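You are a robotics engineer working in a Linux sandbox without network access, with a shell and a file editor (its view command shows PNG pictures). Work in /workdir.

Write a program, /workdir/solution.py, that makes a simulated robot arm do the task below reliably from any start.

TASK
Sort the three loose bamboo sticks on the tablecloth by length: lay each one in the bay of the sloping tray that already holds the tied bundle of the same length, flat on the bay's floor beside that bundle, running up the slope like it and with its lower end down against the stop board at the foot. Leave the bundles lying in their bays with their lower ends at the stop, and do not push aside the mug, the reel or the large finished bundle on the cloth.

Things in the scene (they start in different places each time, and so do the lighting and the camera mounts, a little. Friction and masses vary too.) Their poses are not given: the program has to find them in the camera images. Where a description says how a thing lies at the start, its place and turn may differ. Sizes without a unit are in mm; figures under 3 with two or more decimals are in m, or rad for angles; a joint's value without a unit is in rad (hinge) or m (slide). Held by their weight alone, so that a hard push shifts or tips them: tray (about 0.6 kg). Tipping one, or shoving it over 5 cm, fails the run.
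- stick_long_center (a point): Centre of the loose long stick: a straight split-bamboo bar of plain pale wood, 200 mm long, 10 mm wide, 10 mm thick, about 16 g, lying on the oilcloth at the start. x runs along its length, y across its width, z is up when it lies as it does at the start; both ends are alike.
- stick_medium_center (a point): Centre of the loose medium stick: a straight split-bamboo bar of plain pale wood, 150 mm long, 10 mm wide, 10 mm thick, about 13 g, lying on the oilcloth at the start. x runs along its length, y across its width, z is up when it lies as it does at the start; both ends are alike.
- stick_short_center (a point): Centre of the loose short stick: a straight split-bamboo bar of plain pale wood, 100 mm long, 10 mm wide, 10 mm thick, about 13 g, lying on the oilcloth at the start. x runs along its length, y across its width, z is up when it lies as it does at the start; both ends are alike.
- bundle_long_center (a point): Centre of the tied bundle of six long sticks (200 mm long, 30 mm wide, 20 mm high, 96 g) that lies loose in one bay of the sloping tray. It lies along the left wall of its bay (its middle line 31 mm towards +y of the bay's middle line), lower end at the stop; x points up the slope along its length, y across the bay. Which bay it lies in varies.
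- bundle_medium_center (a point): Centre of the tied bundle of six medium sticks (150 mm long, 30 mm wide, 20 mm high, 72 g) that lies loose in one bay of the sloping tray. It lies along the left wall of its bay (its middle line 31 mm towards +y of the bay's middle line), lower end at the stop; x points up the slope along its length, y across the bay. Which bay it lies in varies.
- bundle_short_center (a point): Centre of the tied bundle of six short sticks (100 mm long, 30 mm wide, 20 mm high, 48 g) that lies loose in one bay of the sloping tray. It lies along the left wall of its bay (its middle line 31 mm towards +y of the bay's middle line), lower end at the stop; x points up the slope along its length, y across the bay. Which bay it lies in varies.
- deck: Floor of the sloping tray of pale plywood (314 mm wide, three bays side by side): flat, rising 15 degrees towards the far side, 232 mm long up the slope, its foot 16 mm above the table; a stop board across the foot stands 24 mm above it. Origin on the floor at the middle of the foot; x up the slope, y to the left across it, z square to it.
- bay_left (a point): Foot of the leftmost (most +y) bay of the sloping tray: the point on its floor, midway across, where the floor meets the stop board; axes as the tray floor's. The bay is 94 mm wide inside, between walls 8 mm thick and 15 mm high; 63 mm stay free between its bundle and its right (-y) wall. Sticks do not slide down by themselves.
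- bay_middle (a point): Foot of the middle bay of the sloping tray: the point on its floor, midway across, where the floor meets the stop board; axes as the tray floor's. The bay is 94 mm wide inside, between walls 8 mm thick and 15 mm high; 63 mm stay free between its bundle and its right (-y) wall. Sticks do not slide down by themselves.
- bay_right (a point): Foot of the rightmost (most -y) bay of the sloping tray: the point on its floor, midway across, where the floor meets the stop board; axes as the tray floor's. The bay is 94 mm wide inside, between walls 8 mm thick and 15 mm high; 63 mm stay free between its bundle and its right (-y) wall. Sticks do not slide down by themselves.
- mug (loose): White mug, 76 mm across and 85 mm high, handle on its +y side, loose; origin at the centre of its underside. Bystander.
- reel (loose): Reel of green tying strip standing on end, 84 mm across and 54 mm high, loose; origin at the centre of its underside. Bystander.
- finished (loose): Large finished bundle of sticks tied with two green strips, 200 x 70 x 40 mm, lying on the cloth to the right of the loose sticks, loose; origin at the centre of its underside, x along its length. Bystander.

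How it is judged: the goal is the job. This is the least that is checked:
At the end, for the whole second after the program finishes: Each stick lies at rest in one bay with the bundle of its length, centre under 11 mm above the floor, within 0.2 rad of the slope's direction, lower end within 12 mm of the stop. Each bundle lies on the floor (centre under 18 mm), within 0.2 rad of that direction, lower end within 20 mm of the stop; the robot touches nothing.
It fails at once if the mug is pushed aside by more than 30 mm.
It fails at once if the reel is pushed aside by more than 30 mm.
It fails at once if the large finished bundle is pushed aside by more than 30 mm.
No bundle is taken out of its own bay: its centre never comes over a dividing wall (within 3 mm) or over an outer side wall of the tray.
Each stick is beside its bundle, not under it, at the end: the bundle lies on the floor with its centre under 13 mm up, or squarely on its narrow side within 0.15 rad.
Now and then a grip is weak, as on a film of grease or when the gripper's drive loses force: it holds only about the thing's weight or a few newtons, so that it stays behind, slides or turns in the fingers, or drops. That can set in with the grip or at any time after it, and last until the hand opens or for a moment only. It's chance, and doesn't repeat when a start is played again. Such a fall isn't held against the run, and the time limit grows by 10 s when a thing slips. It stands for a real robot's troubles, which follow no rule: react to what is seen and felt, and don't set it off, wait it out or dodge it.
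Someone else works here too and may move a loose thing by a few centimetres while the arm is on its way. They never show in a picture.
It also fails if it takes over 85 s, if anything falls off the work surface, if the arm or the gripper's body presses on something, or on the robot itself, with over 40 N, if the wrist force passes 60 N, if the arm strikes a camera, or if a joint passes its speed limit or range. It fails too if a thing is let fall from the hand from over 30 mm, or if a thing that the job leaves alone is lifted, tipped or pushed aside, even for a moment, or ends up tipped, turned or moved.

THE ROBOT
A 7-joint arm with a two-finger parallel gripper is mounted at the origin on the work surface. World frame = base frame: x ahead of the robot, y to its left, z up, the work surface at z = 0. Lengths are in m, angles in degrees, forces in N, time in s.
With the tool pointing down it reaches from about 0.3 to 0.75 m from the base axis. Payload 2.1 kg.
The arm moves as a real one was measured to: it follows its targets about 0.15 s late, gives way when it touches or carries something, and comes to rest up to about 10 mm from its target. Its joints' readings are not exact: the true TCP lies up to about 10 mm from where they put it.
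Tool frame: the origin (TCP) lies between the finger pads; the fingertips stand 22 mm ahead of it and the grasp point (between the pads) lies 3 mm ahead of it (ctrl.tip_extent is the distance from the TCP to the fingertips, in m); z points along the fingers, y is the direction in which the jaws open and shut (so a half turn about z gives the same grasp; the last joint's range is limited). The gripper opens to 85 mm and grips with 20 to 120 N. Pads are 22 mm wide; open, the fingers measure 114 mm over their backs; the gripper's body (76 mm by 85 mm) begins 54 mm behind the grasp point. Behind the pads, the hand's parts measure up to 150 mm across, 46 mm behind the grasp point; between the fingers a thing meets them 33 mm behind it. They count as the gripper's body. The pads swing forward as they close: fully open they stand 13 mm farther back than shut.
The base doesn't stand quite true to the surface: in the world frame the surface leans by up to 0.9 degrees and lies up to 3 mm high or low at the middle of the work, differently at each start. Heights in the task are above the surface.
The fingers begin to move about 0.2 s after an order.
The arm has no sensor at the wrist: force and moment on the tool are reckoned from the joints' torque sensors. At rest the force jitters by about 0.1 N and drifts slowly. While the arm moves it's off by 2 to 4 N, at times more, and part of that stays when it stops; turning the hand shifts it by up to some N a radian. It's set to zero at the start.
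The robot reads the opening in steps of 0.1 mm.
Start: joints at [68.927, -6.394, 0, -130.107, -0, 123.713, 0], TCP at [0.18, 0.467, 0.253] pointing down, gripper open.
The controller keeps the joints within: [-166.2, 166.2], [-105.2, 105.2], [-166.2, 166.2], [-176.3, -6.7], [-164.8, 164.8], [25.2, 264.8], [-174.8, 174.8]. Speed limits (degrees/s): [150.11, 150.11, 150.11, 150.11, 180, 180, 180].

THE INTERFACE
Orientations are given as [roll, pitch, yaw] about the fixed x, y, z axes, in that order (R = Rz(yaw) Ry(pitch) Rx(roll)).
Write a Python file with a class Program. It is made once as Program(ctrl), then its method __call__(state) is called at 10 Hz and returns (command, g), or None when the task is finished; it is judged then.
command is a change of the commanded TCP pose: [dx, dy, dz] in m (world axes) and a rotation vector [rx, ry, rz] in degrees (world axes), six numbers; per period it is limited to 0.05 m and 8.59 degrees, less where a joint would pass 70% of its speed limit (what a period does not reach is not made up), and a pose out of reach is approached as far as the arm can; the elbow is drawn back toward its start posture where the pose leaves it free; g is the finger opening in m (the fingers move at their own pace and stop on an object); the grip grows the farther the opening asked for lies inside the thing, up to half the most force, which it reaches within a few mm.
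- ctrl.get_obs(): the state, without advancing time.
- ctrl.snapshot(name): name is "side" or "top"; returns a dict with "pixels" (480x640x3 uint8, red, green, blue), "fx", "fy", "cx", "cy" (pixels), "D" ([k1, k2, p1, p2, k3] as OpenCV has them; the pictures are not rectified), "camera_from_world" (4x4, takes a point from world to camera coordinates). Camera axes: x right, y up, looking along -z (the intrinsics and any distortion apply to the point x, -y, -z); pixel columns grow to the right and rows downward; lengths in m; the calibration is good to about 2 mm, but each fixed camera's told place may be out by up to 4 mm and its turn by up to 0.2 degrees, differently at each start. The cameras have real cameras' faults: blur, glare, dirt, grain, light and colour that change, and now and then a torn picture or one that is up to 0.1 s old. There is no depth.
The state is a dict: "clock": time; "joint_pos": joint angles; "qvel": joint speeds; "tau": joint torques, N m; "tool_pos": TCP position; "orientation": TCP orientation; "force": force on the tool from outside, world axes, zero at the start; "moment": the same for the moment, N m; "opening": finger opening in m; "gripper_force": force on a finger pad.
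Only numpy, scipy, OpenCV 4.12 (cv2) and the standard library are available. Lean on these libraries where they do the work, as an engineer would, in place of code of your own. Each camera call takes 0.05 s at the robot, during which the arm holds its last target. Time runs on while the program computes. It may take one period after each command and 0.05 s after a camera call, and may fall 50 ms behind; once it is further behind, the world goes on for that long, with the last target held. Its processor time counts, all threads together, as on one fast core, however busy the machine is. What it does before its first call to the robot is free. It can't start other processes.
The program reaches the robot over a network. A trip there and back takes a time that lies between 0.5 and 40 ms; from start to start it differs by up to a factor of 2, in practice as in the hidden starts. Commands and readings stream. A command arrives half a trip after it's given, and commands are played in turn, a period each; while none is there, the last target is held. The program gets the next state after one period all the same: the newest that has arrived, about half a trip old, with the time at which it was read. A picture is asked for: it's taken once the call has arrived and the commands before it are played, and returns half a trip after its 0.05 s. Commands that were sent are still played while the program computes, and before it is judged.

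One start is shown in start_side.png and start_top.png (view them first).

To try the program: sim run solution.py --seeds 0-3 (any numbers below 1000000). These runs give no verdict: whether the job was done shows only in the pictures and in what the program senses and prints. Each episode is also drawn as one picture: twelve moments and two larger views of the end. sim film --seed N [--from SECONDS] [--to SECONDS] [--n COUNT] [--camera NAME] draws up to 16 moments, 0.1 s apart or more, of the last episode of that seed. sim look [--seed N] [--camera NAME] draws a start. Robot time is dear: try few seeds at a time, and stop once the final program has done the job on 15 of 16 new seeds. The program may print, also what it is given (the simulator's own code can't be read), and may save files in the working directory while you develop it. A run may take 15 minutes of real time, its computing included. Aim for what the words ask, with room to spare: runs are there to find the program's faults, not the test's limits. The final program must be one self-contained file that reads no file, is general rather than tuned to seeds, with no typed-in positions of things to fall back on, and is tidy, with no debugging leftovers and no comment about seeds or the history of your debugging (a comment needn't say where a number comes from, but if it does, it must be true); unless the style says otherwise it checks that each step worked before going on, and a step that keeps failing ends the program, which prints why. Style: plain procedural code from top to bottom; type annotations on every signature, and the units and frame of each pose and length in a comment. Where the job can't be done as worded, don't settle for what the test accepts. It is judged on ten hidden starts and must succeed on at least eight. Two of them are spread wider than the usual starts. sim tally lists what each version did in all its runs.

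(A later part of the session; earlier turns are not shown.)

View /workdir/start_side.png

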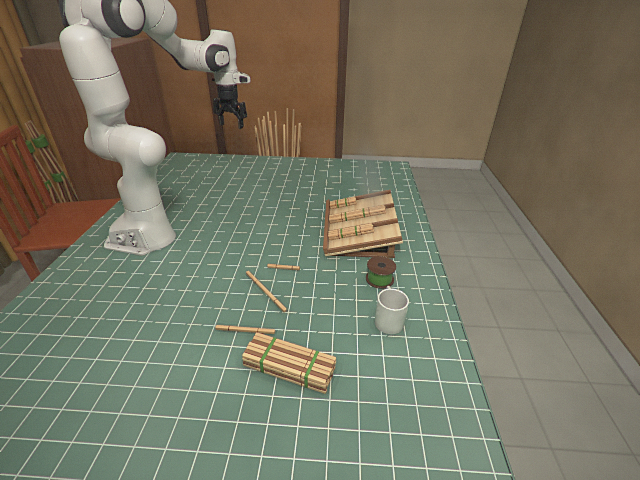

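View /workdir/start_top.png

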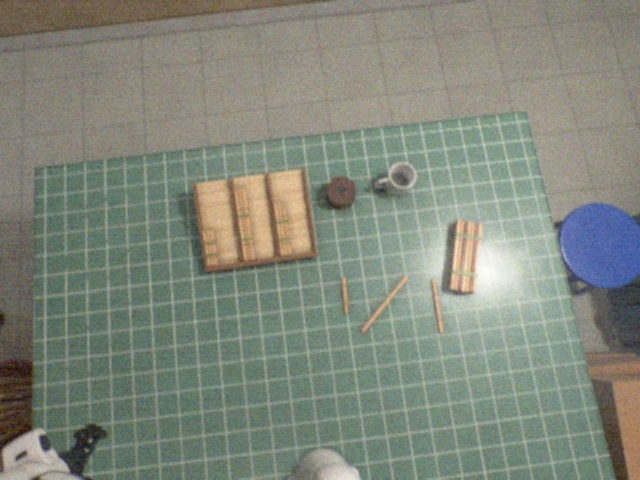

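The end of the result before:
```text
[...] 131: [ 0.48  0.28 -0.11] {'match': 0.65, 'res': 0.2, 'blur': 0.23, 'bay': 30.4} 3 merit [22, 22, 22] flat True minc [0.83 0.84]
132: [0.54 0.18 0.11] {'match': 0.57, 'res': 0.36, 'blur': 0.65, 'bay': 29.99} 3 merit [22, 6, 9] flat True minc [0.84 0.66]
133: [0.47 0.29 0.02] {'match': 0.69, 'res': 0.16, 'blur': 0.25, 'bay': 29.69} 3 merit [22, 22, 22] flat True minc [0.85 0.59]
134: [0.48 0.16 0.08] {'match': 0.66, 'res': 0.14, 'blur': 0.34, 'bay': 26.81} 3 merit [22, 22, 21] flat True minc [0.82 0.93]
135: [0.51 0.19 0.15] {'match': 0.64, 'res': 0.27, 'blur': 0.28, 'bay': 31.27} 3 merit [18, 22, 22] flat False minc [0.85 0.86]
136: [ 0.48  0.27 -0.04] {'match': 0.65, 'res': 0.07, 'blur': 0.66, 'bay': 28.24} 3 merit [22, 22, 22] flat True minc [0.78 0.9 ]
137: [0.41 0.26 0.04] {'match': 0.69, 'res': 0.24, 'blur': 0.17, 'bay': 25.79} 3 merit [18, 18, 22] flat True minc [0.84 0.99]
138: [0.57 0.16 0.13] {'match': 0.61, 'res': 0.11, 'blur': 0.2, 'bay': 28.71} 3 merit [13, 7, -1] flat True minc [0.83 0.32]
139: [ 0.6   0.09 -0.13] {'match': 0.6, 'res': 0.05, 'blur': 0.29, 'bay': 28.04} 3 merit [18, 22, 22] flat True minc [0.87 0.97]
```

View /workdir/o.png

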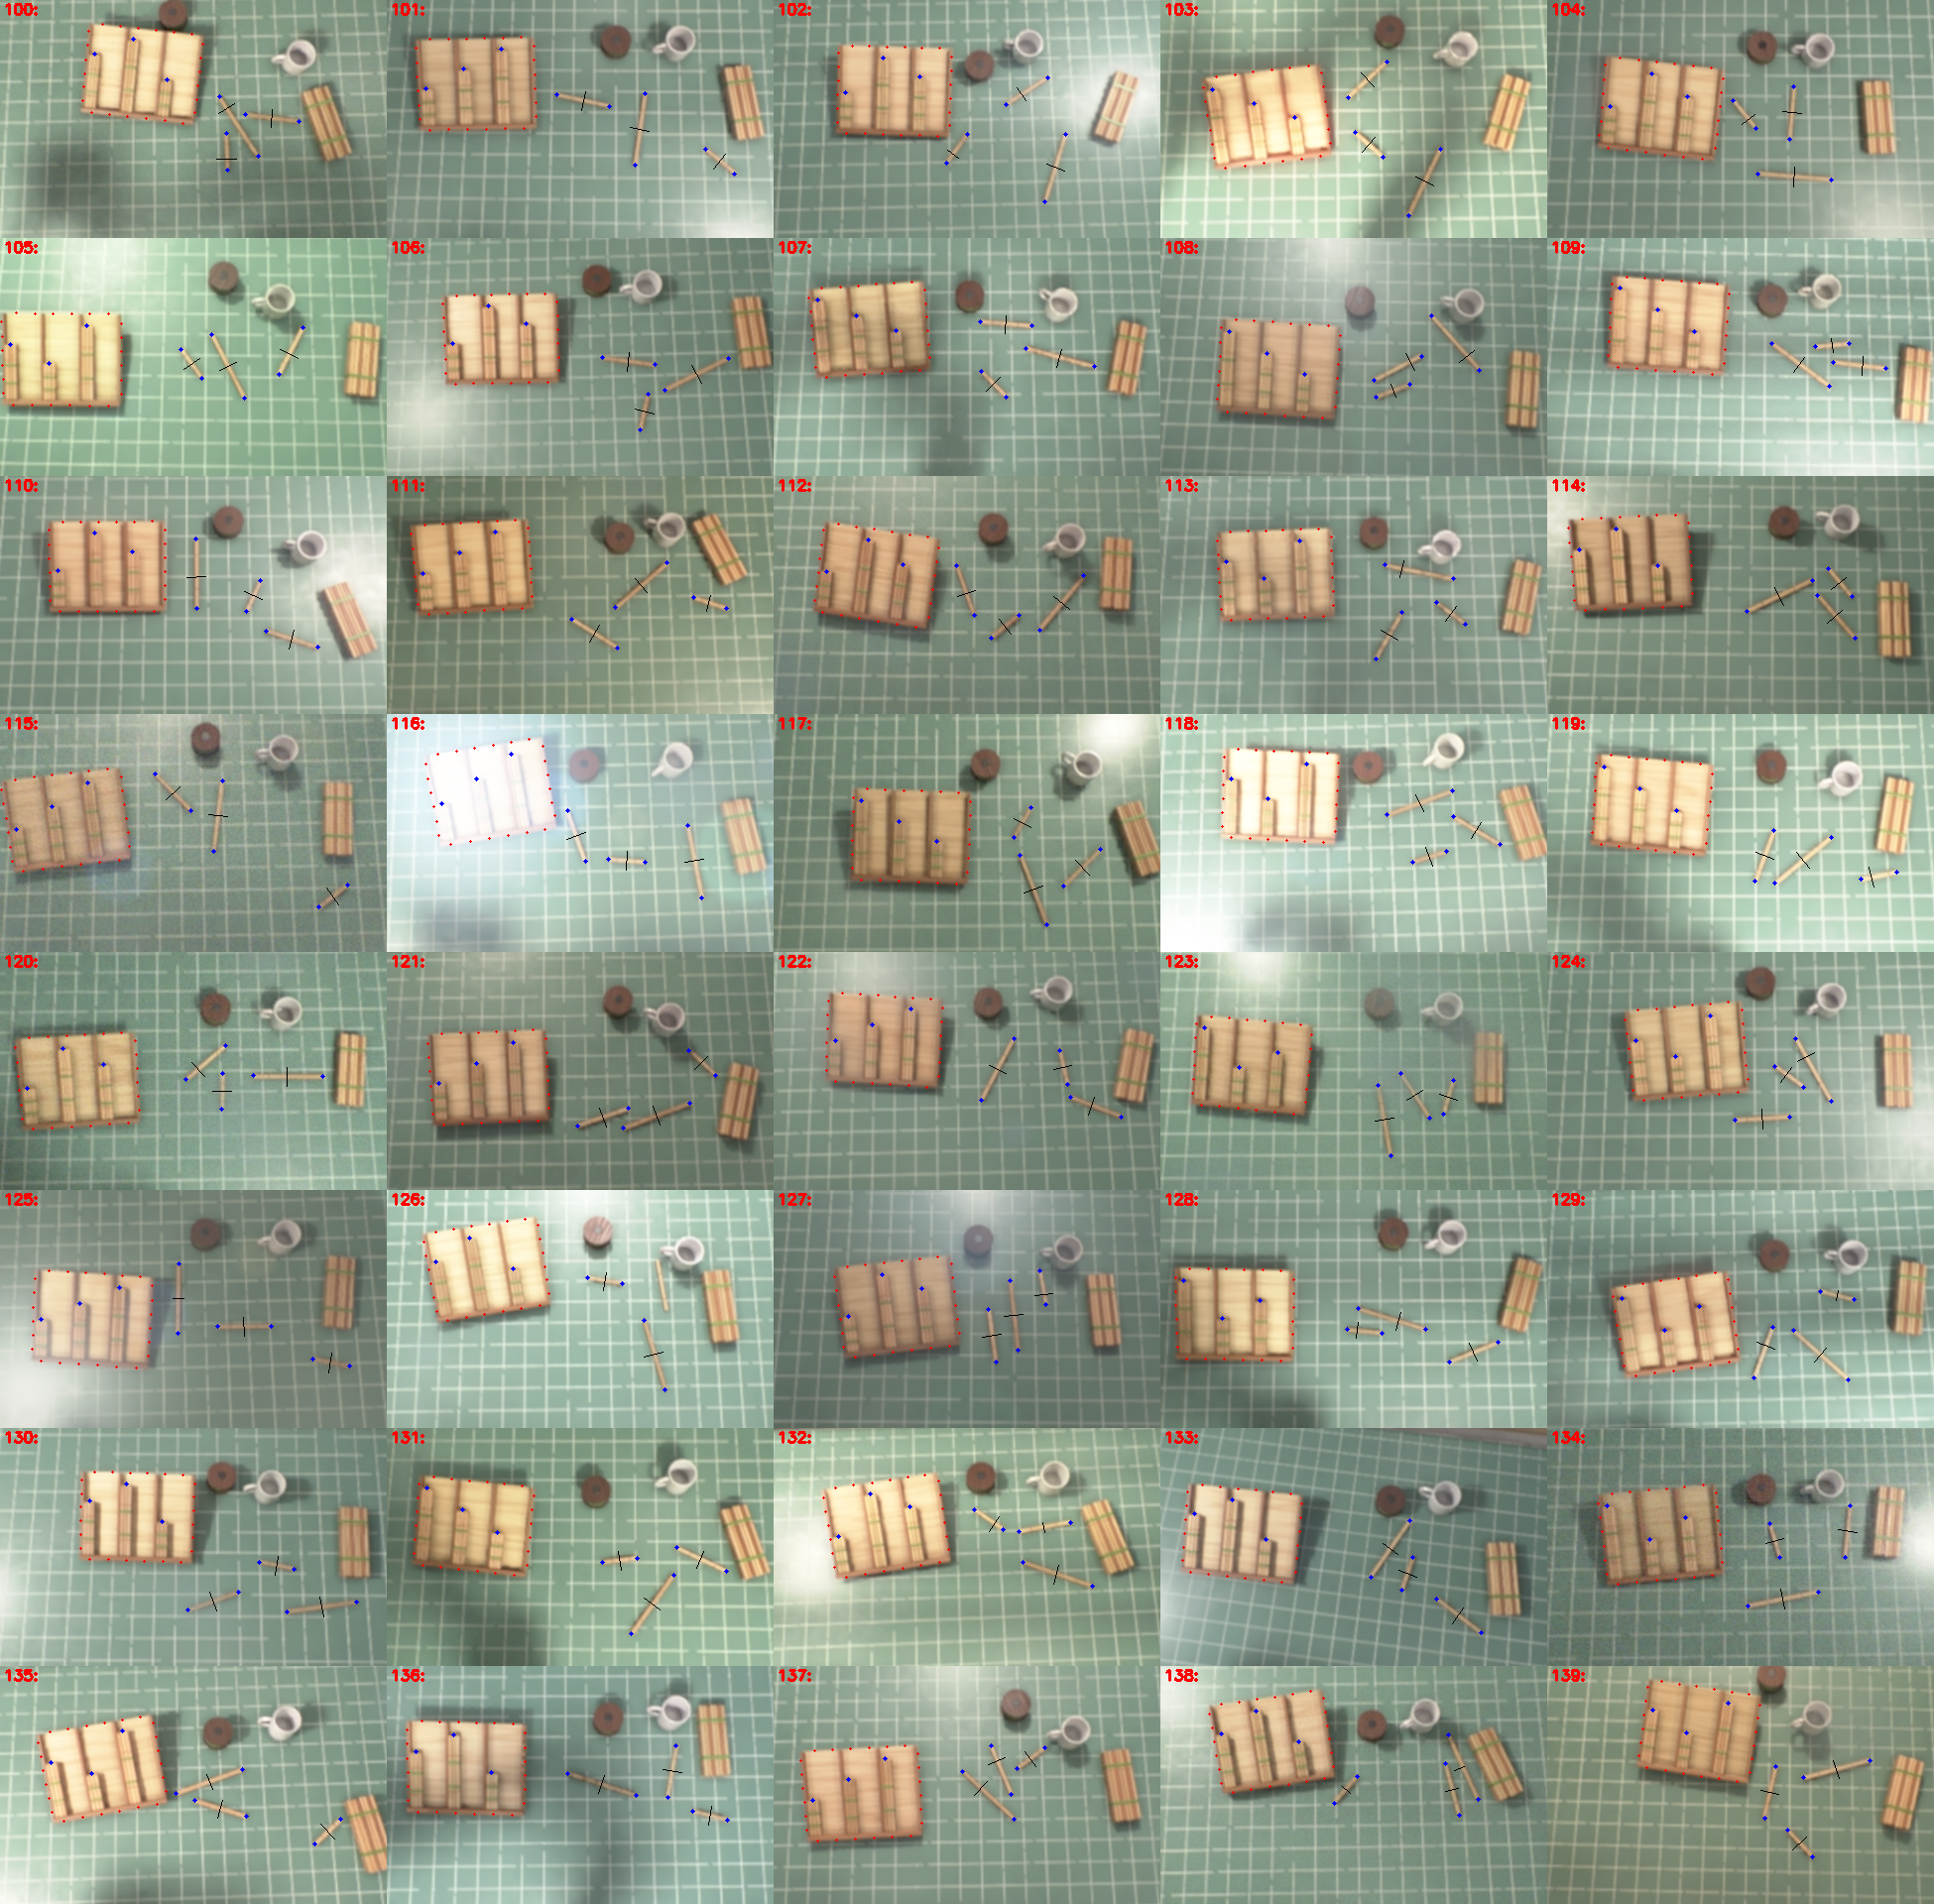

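```bash
cd /workdir && wc -l solution.py && sed -n 1,470p solution.py
```

```bash
cd /workdir && sed -n 470,1000p solution.py
```

```bash
cd /workdir && cat t10.py t9.py part_dev.py part_fault.py ed.py fin.py; sim tally
```

```text
1065 solution.py
"""Sort three loose bamboo sticks into the bays of a sloping tray.

Each round: look from the start position, pick up a stick that is not in place, show it to both
cameras, lay it in its bay and slide it down to the stop. The job ends when a look finds all three
in place.

Lengths are in m, angles in rad, forces in N and times in s unless a comment says otherwise.
Frames:
  world  the robot's base: x ahead, y left, z up
  tray   origin on the floor at the middle of the foot: x up the slope, y left, z square to the floor
  tool   origin at the TCP: z along the fingers, y along the jaws' travel, x along a held stick
A stick pose is [x, y, z, yaw, pitch]: its centre (m, world), then its heading and rise (rad, world).
"""
from dataclasses import dataclass, field, replace
from itertools import permutations, product
from typing import Any, Generator, Optional

import cv2
import numpy as np
from scipy.ndimage import gaussian_filter1d
from scipy.optimize import least_squares
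from scipy.spatial.transform import Rotation

Array = np.ndarray
Command = tuple[Array, float]  # change of the TCP pose (m and degrees, world), finger opening (m)
Steps = Generator[Command, None, Any]

# Sticks (m).
LENGTHS = {"long": 0.200, "medium": 0.150, "short": 0.100}
THICKNESS = 0.010

# Tray (m, tray frame, unless noted).
SLOPE = np.radians(15.0)  # rad
FOOT_HEIGHT = 0.016  # above the table
DECK_LENGTH = 0.232
DECK_HALF_WIDTH = 0.157
WALL_HEIGHT = 0.015
STOP_HEIGHT = 0.024
STOP_THICKNESS = 0.012  # measured in the pictures
BAY_MIDDLES = (0.102, 0.0, -0.102)  # y of the left, middle and right bay
BUNDLE_OFFSET = 0.031  # y of a bundle's middle line from its bay's
BUNDLE_HEIGHT = 0.020
LANE_OFFSET = -0.0155  # y of the free lane's middle line from its bay's
LANE_HALF_WIDTH = 0.0315
TIES = (0.30, 0.62)  # places of a bundle's green ties as shares of its length, measured in the pictures
OUTLINE = np.array([  # ends of the edges that stand out against the cloth: stop, left, far, right
    [[-STOP_THICKNESS, -0.15, STOP_HEIGHT], [-STOP_THICKNESS, 0.15, STOP_HEIGHT]],
    [[0.0, DECK_HALF_WIDTH, WALL_HEIGHT], [0.225, DECK_HALF_WIDTH, WALL_HEIGHT]],
    [[DECK_LENGTH, 0.145, 0.0], [DECK_LENGTH, -0.145, 0.0]],
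    [[0.225, -DECK_HALF_WIDTH, 0.0], [0.0, -DECK_HALF_WIDTH, 0.0]],
])

# Vision.
WORK_X, WORK_Y = (0.20, 0.90), (-0.62, 0.60)  # the part of the table that is searched (m, world)
WARMTH = np.float32([1.0, -0.5, -0.5])  # weights of red, green, blue: high on wood, low on the cloth
REDNESS = np.float32([1.0, -1.0, 0.0])  # low on the cloth and on the ties, and only there
FLANK = 0.013  # from a stick's middle line to the background it is compared with (m)
SEEN = 0.25  # least contrast (1 is plain wood on cloth) at which a camera is taken to see a stick
LANE_SHARE = 0.58  # least share of a lane's change that a stick must explain (1.5 is all, in both cameras)

# Hand (m, tool frame).
TIP = 0.022  # from the TCP to the fingertips, jaws shut
PROFILE_HEIGHTS = (0.0, 0.018, 0.025, 0.040, 0.050, 0.062, 0.075)  # behind the fingertips
PROFILE_BACKS = (0.009, 0.011, 0.015, 0.022, 0.033, 0.036, 0.042)  # how far out from a pad's face the hand reaches there
PROFILE_SIDES = (0.011, 0.011, 0.014, 0.014, 0.020, 0.020, 0.038)  # and how far along a held stick
GRASP_OPENINGS = (0.054, 0.046, 0.038, 0.030, 0.024)
RELEASE_OPENING = 0.024
SHUT = 0.0
FULL_OPENING = 0.085
PAD_SWING = 0.013  # how far the pads advance from fully open to shut
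LIGHT_GRIP = 1.0  # N on a pad
GRIP_STIFFNESS = 23500.0  # N on a pad per m asked for inside a stick, as measured
GRIP_READINGS = (0.006, 0.0115)  # openings read on a stick; a firm grip reads about 2 mm under its size

# Motion.
PERIOD = 0.1  # s
LAG_PERIODS = 3  # how late the measured pose follows the goal
TRAVEL_HEIGHT = 0.145  # TCP height at which a held stick clears the mug and the tray (m, world)
MAX_STRIDE = 0.049  # m per period; the controller drops what is over its limit
TOP_SPEED = 0.47  # m/s
TOP_TURN_RATE = 1.4  # rad/s
TOUCH_SPEED = 0.02  # m/s
TOUCH_FORCE = 3.5  # N
BUMP_FORCE = 7.0  # N; used in fast motion, where the force reading is rougher
LANDING_GAP = 0.010  # between a stick and the stop while the stick is lowered (m, tray)
SLIDING_HEIGHT = 0.005  # of the hand's goal above where it landed, while it slides to the stop (m, tray)
SHOWING_YS = (0.28, 0.23, 0.32)  # where a held stick is shown: another background for each try (m, world)
SHOWING_ROLL = np.radians(-22.0)  # leans the wrist out of the top camera's view of a held stick (rad)
NEAREST_REACH = 0.38  # from the base's axis, while a stick is carried round the tray or shown (m)
POINTING_DOWN = Rotation.from_euler("x", np.pi)  # the tool's orientation over a level stick along x (world)

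# The job.
MAX_GAP = 0.007  # as measured between a stick in place and the stop (m, tray)
LOOSE_GAP = 0.010  # the same for a stick that has been laid twice, or when there is no time to lay it again
LAST_TOUCH_UP = 65.0  # the time after which a stick could not be laid again (s)
MAX_SKEW = 0.12  # between a stick in place and the slope (rad)
MAX_FAILURES = 6
MAX_TRIES = 5  # for one stick


class StepFailed(Exception):
    """A step did not do what it should; the message says how."""


@dataclass
class View:
    """One camera's undistorted picture."""
    image: Array  # rows x columns x (red, green, blue)
    matrix: Array  # 3x4 projection from world points (m) to pixels
    focal: float  # pixels
    change: Optional[Array] = None  # per pixel and colour: log ratio to the picture of the empty tray
    evidence: Optional[Array] = None  # per pixel, 0 to 1: how much it looks like a stick


@dataclass
class Tray:
    """Where the tray stands."""
    x: float  # origin of the tray frame (m, world)
    y: float
    yaw: float  # heading of the slope (rad, world)


@dataclass
class Scene:
    """Both pictures of one moment, and the tray as found in them."""
    top: View
    side: View
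    tray: Tray


@dataclass
class Grasp:
    """How to take hold of a stick."""
    tips: Array  # the point between the fingertips (m, world)
    turn: Rotation  # the tool's orientation (world)
    opening: float  # m
    along: float  # x of the stick's centre (m, tool)
    flat: bool  # whether the stick lies on a surface that the fingertips can feel for
    merit: float  # the position error that it tolerates, less a charge for being off centre (m)


@dataclass
class Job:
    """What has been done with one stick."""
    tries: int = 0  # times the arm has gone for it
    layings: int = 0  # times it was laid in its bay with every step going as it should
    laid: bool = False  # whether that is the last thing that happened to it


@dataclass
class Arm:
    """The robot's latest state and what it has been told."""
    ctrl: Any
    state: dict
    goal: Array  # where the TCP should be (m, world)
    turn: Rotation  # how the tool should be turned (world)
    sent: Array  # the pose last commanded: the goal plus the trim (m, world)
    sent_turn: Rotation
    opening: float  # the opening asked for (m)
    trail: list[tuple[Array, Rotation]]  # the last few goals, oldest first
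    trim: Array = field(default_factory=lambda: np.zeros(6))  # makes up for friction and sag (m and rad, world)
    # The TCP as the cameras see it less the TCP as the robot reads it (m, world), by the tray and among the sticks.
    tray_offset: Array = field(default_factory=lambda: np.zeros(3))
    cloth_offset: Array = field(default_factory=lambda: np.zeros(3))
    holding: bool = False


# ---------------------------------------------------------------- geometry

def tray_rotation(tray: Tray) -> Rotation:
    """The tray frame's orientation in the world."""
    return Rotation.from_euler("yz", [-SLOPE, tray.yaw])


def tray_to_world(tray: Tray, points: Array) -> Array:
    """Points (m, tray) as points (m, world)."""
    return points @ tray_rotation(tray).as_matrix().T + [tray.x, tray.y, FOOT_HEIGHT]


def world_to_tray(tray: Tray, points: Array) -> Array:
    """Points (m, world) as points (m, tray)."""
    return (points - [tray.x, tray.y, FOOT_HEIGHT]) @ tray_rotation(tray).as_matrix()


def over_tray(tray: Tray, points: Array, margin: float = 0.0) -> Array:
    """Which of the points (m, world) lie over the tray, or within a margin (m) of it."""
    x, y, _ = np.moveaxis(world_to_tray(tray, points), -1, 0)
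    return (x > -STOP_THICKNESS - margin) & (x < DECK_LENGTH + margin) & (np.abs(y) < DECK_HALF_WIDTH + margin)


def stick_axis(poses: Array) -> Array:
    """Unit vectors (world) along sticks with these poses."""
    yaw, pitch = poses[..., 3], poses[..., 4]
    return np.stack([np.cos(yaw) * np.cos(pitch), np.sin(yaw) * np.cos(pitch), np.sin(pitch)], -1)


def stick_ends(poses: Array, length: float) -> Array:
    """Both ends (m, world) of sticks with these poses and this length (m)."""
    half = stick_axis(poses) * length / 2
    return np.stack([poses[..., :3] - half, poses[..., :3] + half], -2)


def touches_tray(tray: Tray, pose: Array, length: float) -> bool:
    """Whether a stick of this length (m) lies on the tray, or so near that it may lean on it."""
    return bool(over_tray(tray, np.linspace(*stick_ends(pose, length), 9), margin=0.02).any())


def stick_pose(centres: Array, axes: Array) -> Array:
    """Stick poses from centres (m, world) and vectors along the sticks (world)."""
    x, y, z = np.moveaxis(axes, -1, 0)
    return np.concatenate([centres, np.stack([np.arctan2(y, x), np.arctan2(z, np.hypot(x, y))], -1)], -1)


def table_grid(xs: Array, ys: Array, height: float) -> Array:
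    """A level grid of points (m, world): one row for each of xs, one column for each of ys."""
    return np.stack(np.broadcast_arrays(xs[:, None], ys[None, :], height), -1)


# ---------------------------------------------------------------- pictures

def take_view(ctrl: Any, name: str) -> View:
    """The median of three pictures, which removes a torn one and some of the grain."""
    shots = [ctrl.snapshot(name) for _ in range(3)]
    a, b, c = (shot["pixels"] for shot in shots)
    median = np.maximum(np.minimum(a, b), np.minimum(np.maximum(a, b), c))
    shot = shots[0]
    lens = np.array([[shot["fx"], 0, shot["cx"]], [0, shot["fy"], shot["cy"]], [0, 0, 1]])
    image = cv2.undistort(median, lens, np.asarray(shot["D"])).astype(np.float32)
    return View(image, lens @ np.diag([1, -1, -1]) @ np.asarray(shot["camera_from_world"])[:3], shot["fx"])


def project(view: View, points: Array) -> Array:
    """Pixels (column, row) of points (m, world)."""
    rays = points @ view.matrix[:, :3].T + view.matrix[:, 3]
    return rays[..., :2] / rays[..., 2:]


def back_project(view: View, pixels: Array, origin: Array, normal: Array) -> Array:
    """Points (m, world) where the rays of pixels meet the plane through origin (m, world)."""
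    inverse = np.linalg.inv(view.matrix[:, :3])
    eye = -inverse @ view.matrix[:, 3]
    rays = pixels @ inverse[:, :2].T + inverse[:, 2]
    return eye + rays * (((origin - eye) @ normal) / (rays @ normal))[..., None]


def sample(channel: Array, pixels: Array) -> Array:
    """A one-channel picture's values at pixels (column, row)."""
    places = pixels.astype(np.float32, copy=False).reshape(-1, pixels.shape[-2], 2)
    values = cv2.remap(channel, places, None, cv2.INTER_LINEAR, borderMode=cv2.BORDER_REPLICATE)
    return values.reshape(pixels.shape[:-1])


def disc(diameter: int) -> Array:
    """A round structuring element (diameter in pixels)."""
    return cv2.getStructuringElement(cv2.MORPH_ELLIPSE, (diameter, diameter))


def table_level(view: View, channel: Array, percentile: float) -> float:
    """A percentile of a one-channel picture over the middle of the table, most of which is bare cloth."""
    grid = table_grid(np.arange(0.25, 0.75, 0.007), np.arange(-0.5, 0.5, 0.007), 0.0)  # m, world
    return float(np.percentile(sample(channel, project(view, grid)), percentile))


def warmth_map(view: View) -> Array:
    """Per pixel: how much warmer than the cloth its colour is, as a share of the brightness around it."""
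    red, green, blue = cv2.split(cv2.GaussianBlur(view.image, (0, 0), 0.7))
    bright = table_level(view, green, 50)
    warmth = (red - (green + blue) / 2) / np.clip(cv2.blur(green, (15, 15)), 0.5 * bright, bright)
    return warmth - table_level(view, warmth, 35)


# ---------------------------------------------------------------- the tray

def guess_tray(top: View) -> Tray:
    """A rough tray pose: where a rectangle of its size best has wood inside its rim and cloth outside."""
    cell = 0.005  # m
    xs, ys = np.arange(WORK_X[0], WORK_X[1] + 0.1, cell), np.arange(WORK_Y[0], WORK_Y[1] + 0.1, cell)
    wood = np.clip(sample(warmth_map(top), project(top, table_grid(xs, ys, 0.05))) / 0.25, 0.0, 1.0)
    offsets = cell * np.arange(-45, 46)
    x, y = offsets[:, None], offsets[None, :]  # from the tray's middle (m, world axes)
    half_length = (DECK_LENGTH + STOP_THICKNESS) / 2
    best, tray = 0.3, None
    for yaw in np.radians(np.arange(-40, 41, 4)):
        outside = np.maximum(np.abs(x * np.cos(yaw) + y * np.sin(yaw)) - half_length,
                             np.abs(y * np.cos(yaw) - x * np.sin(yaw)) - DECK_HALF_WIDTH)  # m
        rim, border = (outside < 0) & (outside > -0.025), (outside > 0) & (outside < 0.025)
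        match = cv2.filter2D(wood, -1, np.float32(rim / rim.sum() - border / border.sum()))
        _, score, _, (column, row) = cv2.minMaxLoc(match)
        if score > best:
            back = half_length - STOP_THICKNESS - 0.002  # from the middle to the foot, seen from above (m)
            best, tray = score, Tray(xs[row] - back * np.cos(yaw), ys[column] - back * np.sin(yaw), yaw)
    if tray is None:
        raise StepFailed("the tray is not to be seen")
    return tray


def outline_pixels(view: View, tray: Tray) -> Array:
    """Pixels along the tray's outline: edge x piece of the edge x point x (column, row)."""
    points = np.linspace(OUTLINE[:, 0], OUTLINE[:, 1], 48, axis=1)  # m, tray
    return project(view, tray_to_world(tray, points)).reshape(4, 6, 8, 2)


def measure_outline(view: View, tray: Tray, reach: float) -> tuple[Array, Array]:
    """Where each piece of the outline really is, within reach (pixels), and each edge's outward normal."""
    pixels = outline_pixels(view, tray)
    normals = (pixels[:, -1, -1] - pixels[:, 0, 0])[:, ::-1] * [1, -1]
    normals /= np.linalg.norm(normals, axis=1, keepdims=True)
    normals *= np.sign(np.sum((pixels.mean((1, 2)) - pixels.mean((0, 1, 2))) * normals, 1, keepdims=True))
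    offsets = np.arange(-reach, reach, 0.1)
    across = pixels[..., None, :] + offsets[:, None] * normals[:, None, None, None]
    profiles = sample(view.image @ WARMTH, across).mean(2)
    edge = offsets[gaussian_filter1d(profiles, 7, order=1, mode="nearest").argmin(-1)]
    return pixels.mean(2) + edge[..., None] * normals[:, None], normals[:, None]


def fit_tray(top: View) -> Tray:
    """The tray pose whose outline best fits the top picture."""
    tray = guess_tray(top)
    for reach in (9.0, 4.0):
        found, normals = measure_outline(top, tray, reach)

        def misfit(guess: Array) -> Array:
            """Pixels; guess is the tray's x, y, yaw and how far blur has widened the outline (pixels)."""
            model = outline_pixels(top, Tray(*guess[:3])).mean(2)
            return np.sum((found - model) * normals, -1).ravel() - guess[3]

        fit = least_squares(misfit, [tray.x, tray.y, tray.yaw, 0.0], loss="soft_l1", f_scale=0.4, x_scale="jac")
        tray = Tray(*fit.x[:3])
    if np.median(np.abs(fit.fun)) > 1.0:
        raise StepFailed("the tray's outline does not fit the picture")
    return tray


def align_side(side: View, tray: Tray) -> View:
    """The side view with its calibration shifted so that it agrees with the top view about the tray."""
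    for reach in (6.0, 3.0):
        found, normals = measure_outline(side, tray, reach)
        gaps = np.sum((found - outline_pixels(side, tray).mean(2)) * normals, -1)[:3]  # the near edge is not clean
        shift = np.linalg.lstsq(normals[:3, 0], np.median(gaps, axis=1), rcond=None)[0]  # pixels
        side = replace(side, matrix=np.array([[1, 0, shift[0]], [0, 1, shift[1]], [0, 0, 1]]) @ side.matrix)
    return side


def read_bays(scene: Scene) -> dict[str, float]:
    """For each length, the middle (y in m, tray) of the bay with its bundle, told by the ties and the upper end."""
    xs = np.arange(0.0, DECK_LENGTH, 0.001)  # m, tray; the index is in mm
    scores = np.zeros((len(BAY_MIDDLES), len(LENGTHS)))
    for view, (bay, middle) in product((scene.top, scene.side), enumerate(BAY_MIDDLES)):
        strip = table_grid(xs, middle + BUNDLE_OFFSET + np.linspace(-0.01, 0.01, 9), BUNDLE_HEIGHT)  # m, tray
        pixels = project(view, tray_to_world(scene.tray, strip))
        ties = gaussian_filter1d(sample(view.image @ REDNESS, pixels).mean(1), 3.5, order=2)
        steps = np.abs(gaussian_filter1d(sample(view.image.mean(2), pixels).mean(1), 3.0, order=1))
        ties, steps = ties / ties[15:215].std(), steps / steps[15:215].std()
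        for index, length in enumerate(LENGTHS.values()):
            marks = [(ties, length * TIES[0]), (ties, length * TIES[1]), (steps, length)]
            scores[bay, index] += sum(signal[np.abs(xs - x) < 0.003].max() for signal, x in marks)
    totals = sorted((scores[order, range(3)].sum(), order) for order in permutations(range(3)))
    if totals[-1][0] - totals[-2][0] < 3.0:
        raise StepFailed("the bundles cannot be told apart")
    return {name: BAY_MIDDLES[bay] for name, bay in zip(LENGTHS, totals[-1][1])}


# ---------------------------------------------------------------- the sticks

def wood_evidence(view: View) -> Array:
    """Per pixel, 0 to 1: wood-coloured and narrow."""
    warmth = np.clip(warmth_map(view) / 0.35, 0.0, 1.0)
    bulk = cv2.morphologyEx(cv2.morphologyEx(warmth, cv2.MORPH_CLOSE, disc(5)), cv2.MORPH_OPEN, disc(15))
    narrow = warmth - bulk
    lines = min(table_level(view, narrow, 93), 0.5)  # what the cloth's printed lines reach
    return np.clip((narrow - lines) / (1.0 - lines), 0.0, 1.0)


def tray_corners(view: View, tray: Tray, height: float) -> Array:
    """Pixels of the tray's corners at this height above its floor (m, tray)."""
    corners = [[x, y, height] for x in (-STOP_THICKNESS, DECK_LENGTH) for y in (-DECK_HALF_WIDTH, DECK_HALF_WIDTH)]
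    return np.float32(project(view, tray_to_world(tray, np.array(corners))))


def tray_mask(view: View, tray: Tray) -> Array:
    """Per pixel: 1 where the tray is, else 0."""
    hull = cv2.convexHull(np.vstack([tray_corners(view, tray, height) for height in (-0.01, STOP_HEIGHT)]))
    return cv2.fillConvexPoly(np.zeros(view.image.shape[:2], np.uint8), np.int32(np.round(hull)), 1)


def tray_change(view: View, tray: Tray, empty: View, empty_tray: Tray) -> Array:
    """Per pixel and colour: the log ratio of the tray now to the empty tray, less broad changes of the light."""
    inside = tray_mask(view, tray)
    left, upper, width, height = cv2.boundingRect(cv2.dilate(inside, disc(9)))
    box = np.s_[upper:upper + height, left:left + width]
    now, before = (np.log(cv2.GaussianBlur(image, (0, 0), 0.8) + 20) for image in (view.image, empty.image))
    corners = tray_corners(view, tray, WALL_HEIGHT) - np.float32([left, upper])
    motion = np.float32(cv2.getPerspectiveTransform(corners, tray_corners(empty, empty_tray, WALL_HEIGHT)))
    try:
        motion = cv2.findTransformECC(now[box].mean(2), before.mean(2), motion.copy(), cv2.MOTION_HOMOGRAPHY,
                                      (cv2.TERM_CRITERIA_COUNT, 4, 0.0), None, 1)[1]
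    except cv2.error:
        pass  # the fitted tray poses alone give the alignment
    now = now[box]
    before = cv2.warpPerspective(before, motion, (width, height), flags=cv2.INTER_LINEAR | cv2.WARP_INVERSE_MAP)
    on_tray = inside[box] > 0
    ratio = np.dstack([new - np.polynomial.Polynomial.fit(old[on_tray], new[on_tray], 3)(old)  # takes out the exposure
                       for new, old in zip(cv2.split(now), cv2.split(before))])
    light = (cv2.medianBlur(np.uint8(np.clip(ratio * 200 + 128.5, 0, 255)), 25) - 128.0) / 200
    change = np.zeros_like(view.image)
    change[box] = (ratio - light) * on_tray[..., None]
    return change


def cloth_evidence(view: View, tray: Tray) -> Array:
    """Per pixel, 0 to 1: narrow wood, apart from the tray and its rim."""
    return wood_evidence(view) * (1 - cv2.dilate(tray_mask(view, tray), disc(5)))


def change_evidence(view: View, tray: Tray) -> Array:
    """Per pixel, 0 to 1: how much more than the noise the tray has changed since it was empty."""
    change = cv2.morphologyEx(np.linalg.norm(view.change, axis=2), cv2.MORPH_CLOSE, disc(3))
    noise, most = np.percentile(change[tray_mask(view, tray) > 0], [50, 99])
    return np.float32(np.clip((change - 1.5 * noise) / (max(most, 5 * noise, 0.1) - 1.5 * noise), 0.0, 1.0))


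def stick_in_lane(scene: Scene, bay: float, length: float) -> Optional[Array]:
    """The pose of a stick of this length (m) along the free lane of a bay (y in m, tray), if one shows there.

    Pale wood on pale wood looks different in every light, but a stick changes the picture in much the same way
    all along its length. So this looks for one cross-section that explains the lane's change, and for where it ends.
    """
    cell = 0.001  # m
    xs, ys = np.arange(-0.02, DECK_LENGTH + 0.04, cell), np.arange(-0.027, 0.028, 0.003)  # m, tray
    skews = np.linspace(-0.24, 0.24, 25)  # rad
    grids = np.stack([table_grid(xs, bay + LANE_OFFSET + ys, 0.7 * THICKNESS)] * len(skews))  # m, tray
    grids[..., 1] += skews[:, None, None] * (xs[:, None] - length / 2)
    in_lane = np.abs(grids[..., 1:2] - bay - LANE_OFFSET) < LANE_HALF_WIDTH
    count, inner, outer = round(length / cell), 60, 15  # cells: the stick, its upper end, the floor above that
    tops = np.arange(count, len(xs) - outer)
    shares, endings, sections = [], [], []  # per camera: skew x upper end (x across)
    for view, blur in ((scene.top, 1.7), (scene.side, 4.0)):
        pixels = project(view, tray_to_world(scene.tray, grids))
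        strips = np.stack([sample(colour, pixels) for colour in cv2.split(view.change)], -1) * in_lane
        strips -= gaussian_filter1d(strips, blur, axis=2)  # the stick's edges count, not its shadow
        energy = (np.sum(strips ** 2, axis=(1, 2, 3)).max() + 0.003 ** 2 * strips[0].size) / count
        sums = np.cumsum(strips, axis=1)
        whole, end, floor = ((sums[:, tops] - sums[:, tops - span]) / span for span in (count, inner, -outer))
        sections.append(np.sum(whole ** 2, axis=3) / energy)
        shares.append(sections[-1].sum(2))
        ending = np.sum(end * (end - floor), axis=(2, 3))
        endings.append(ending / (ending.max() + 1e-9))
    shares = np.array(shares)
    weights = shares.max(axis=(1, 2))[:, None, None] ** 3  # the camera with the clearer picture prevails
    fit = np.sum(weights * (shares + 0.5 * np.array(endings)), axis=0)
    skew, top = np.unravel_index(fit.argmax(), fit.shape)
    if shares[:, skew, top] @ [1.0, 0.5] < LANE_SHARE:
        return None
    x = xs[tops[top]] - length / 2
    band = np.clip(np.sqrt(sections[0][skew, top]) - 0.04, 1e-4, 0.08)
    y = bay + LANE_OFFSET + np.average(ys, weights=band) + skews[skew] * (x - length / 2)
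    centre = tray_to_world(scene.tray, np.array([x, y, THICKNESS / 2]))
    return stick_pose(centre, tray_rotation(scene.tray).apply([1, skews[skew], 0]))


def ridge(view: View, ends: Array, stations: Array) -> Array:
    """Evidence on sticks less that beside them, at stations (0 and 1 are the ends; ends in m, world)."""
    first, last = np.moveaxis(np.float32(project(view, ends)), -2, 0)
    along = last - first
    depth = ends.mean(-2) @ view.matrix[2, :3] + view.matrix[2, 3]  # m
    scale = FLANK * view.focal / depth / (np.linalg.norm(along, axis=-1) + 1e-6)
    aside = np.float32(along[:, ::-1] * [1, -1] * scale[:, None])[:, None]
    line = first[:, None] + np.float32(stations)[:, None] * along[:, None]
    flanks = np.maximum(sample(view.evidence, line + aside), sample(view.evidence, line - aside))
    return sample(view.evidence, line) - flanks
```

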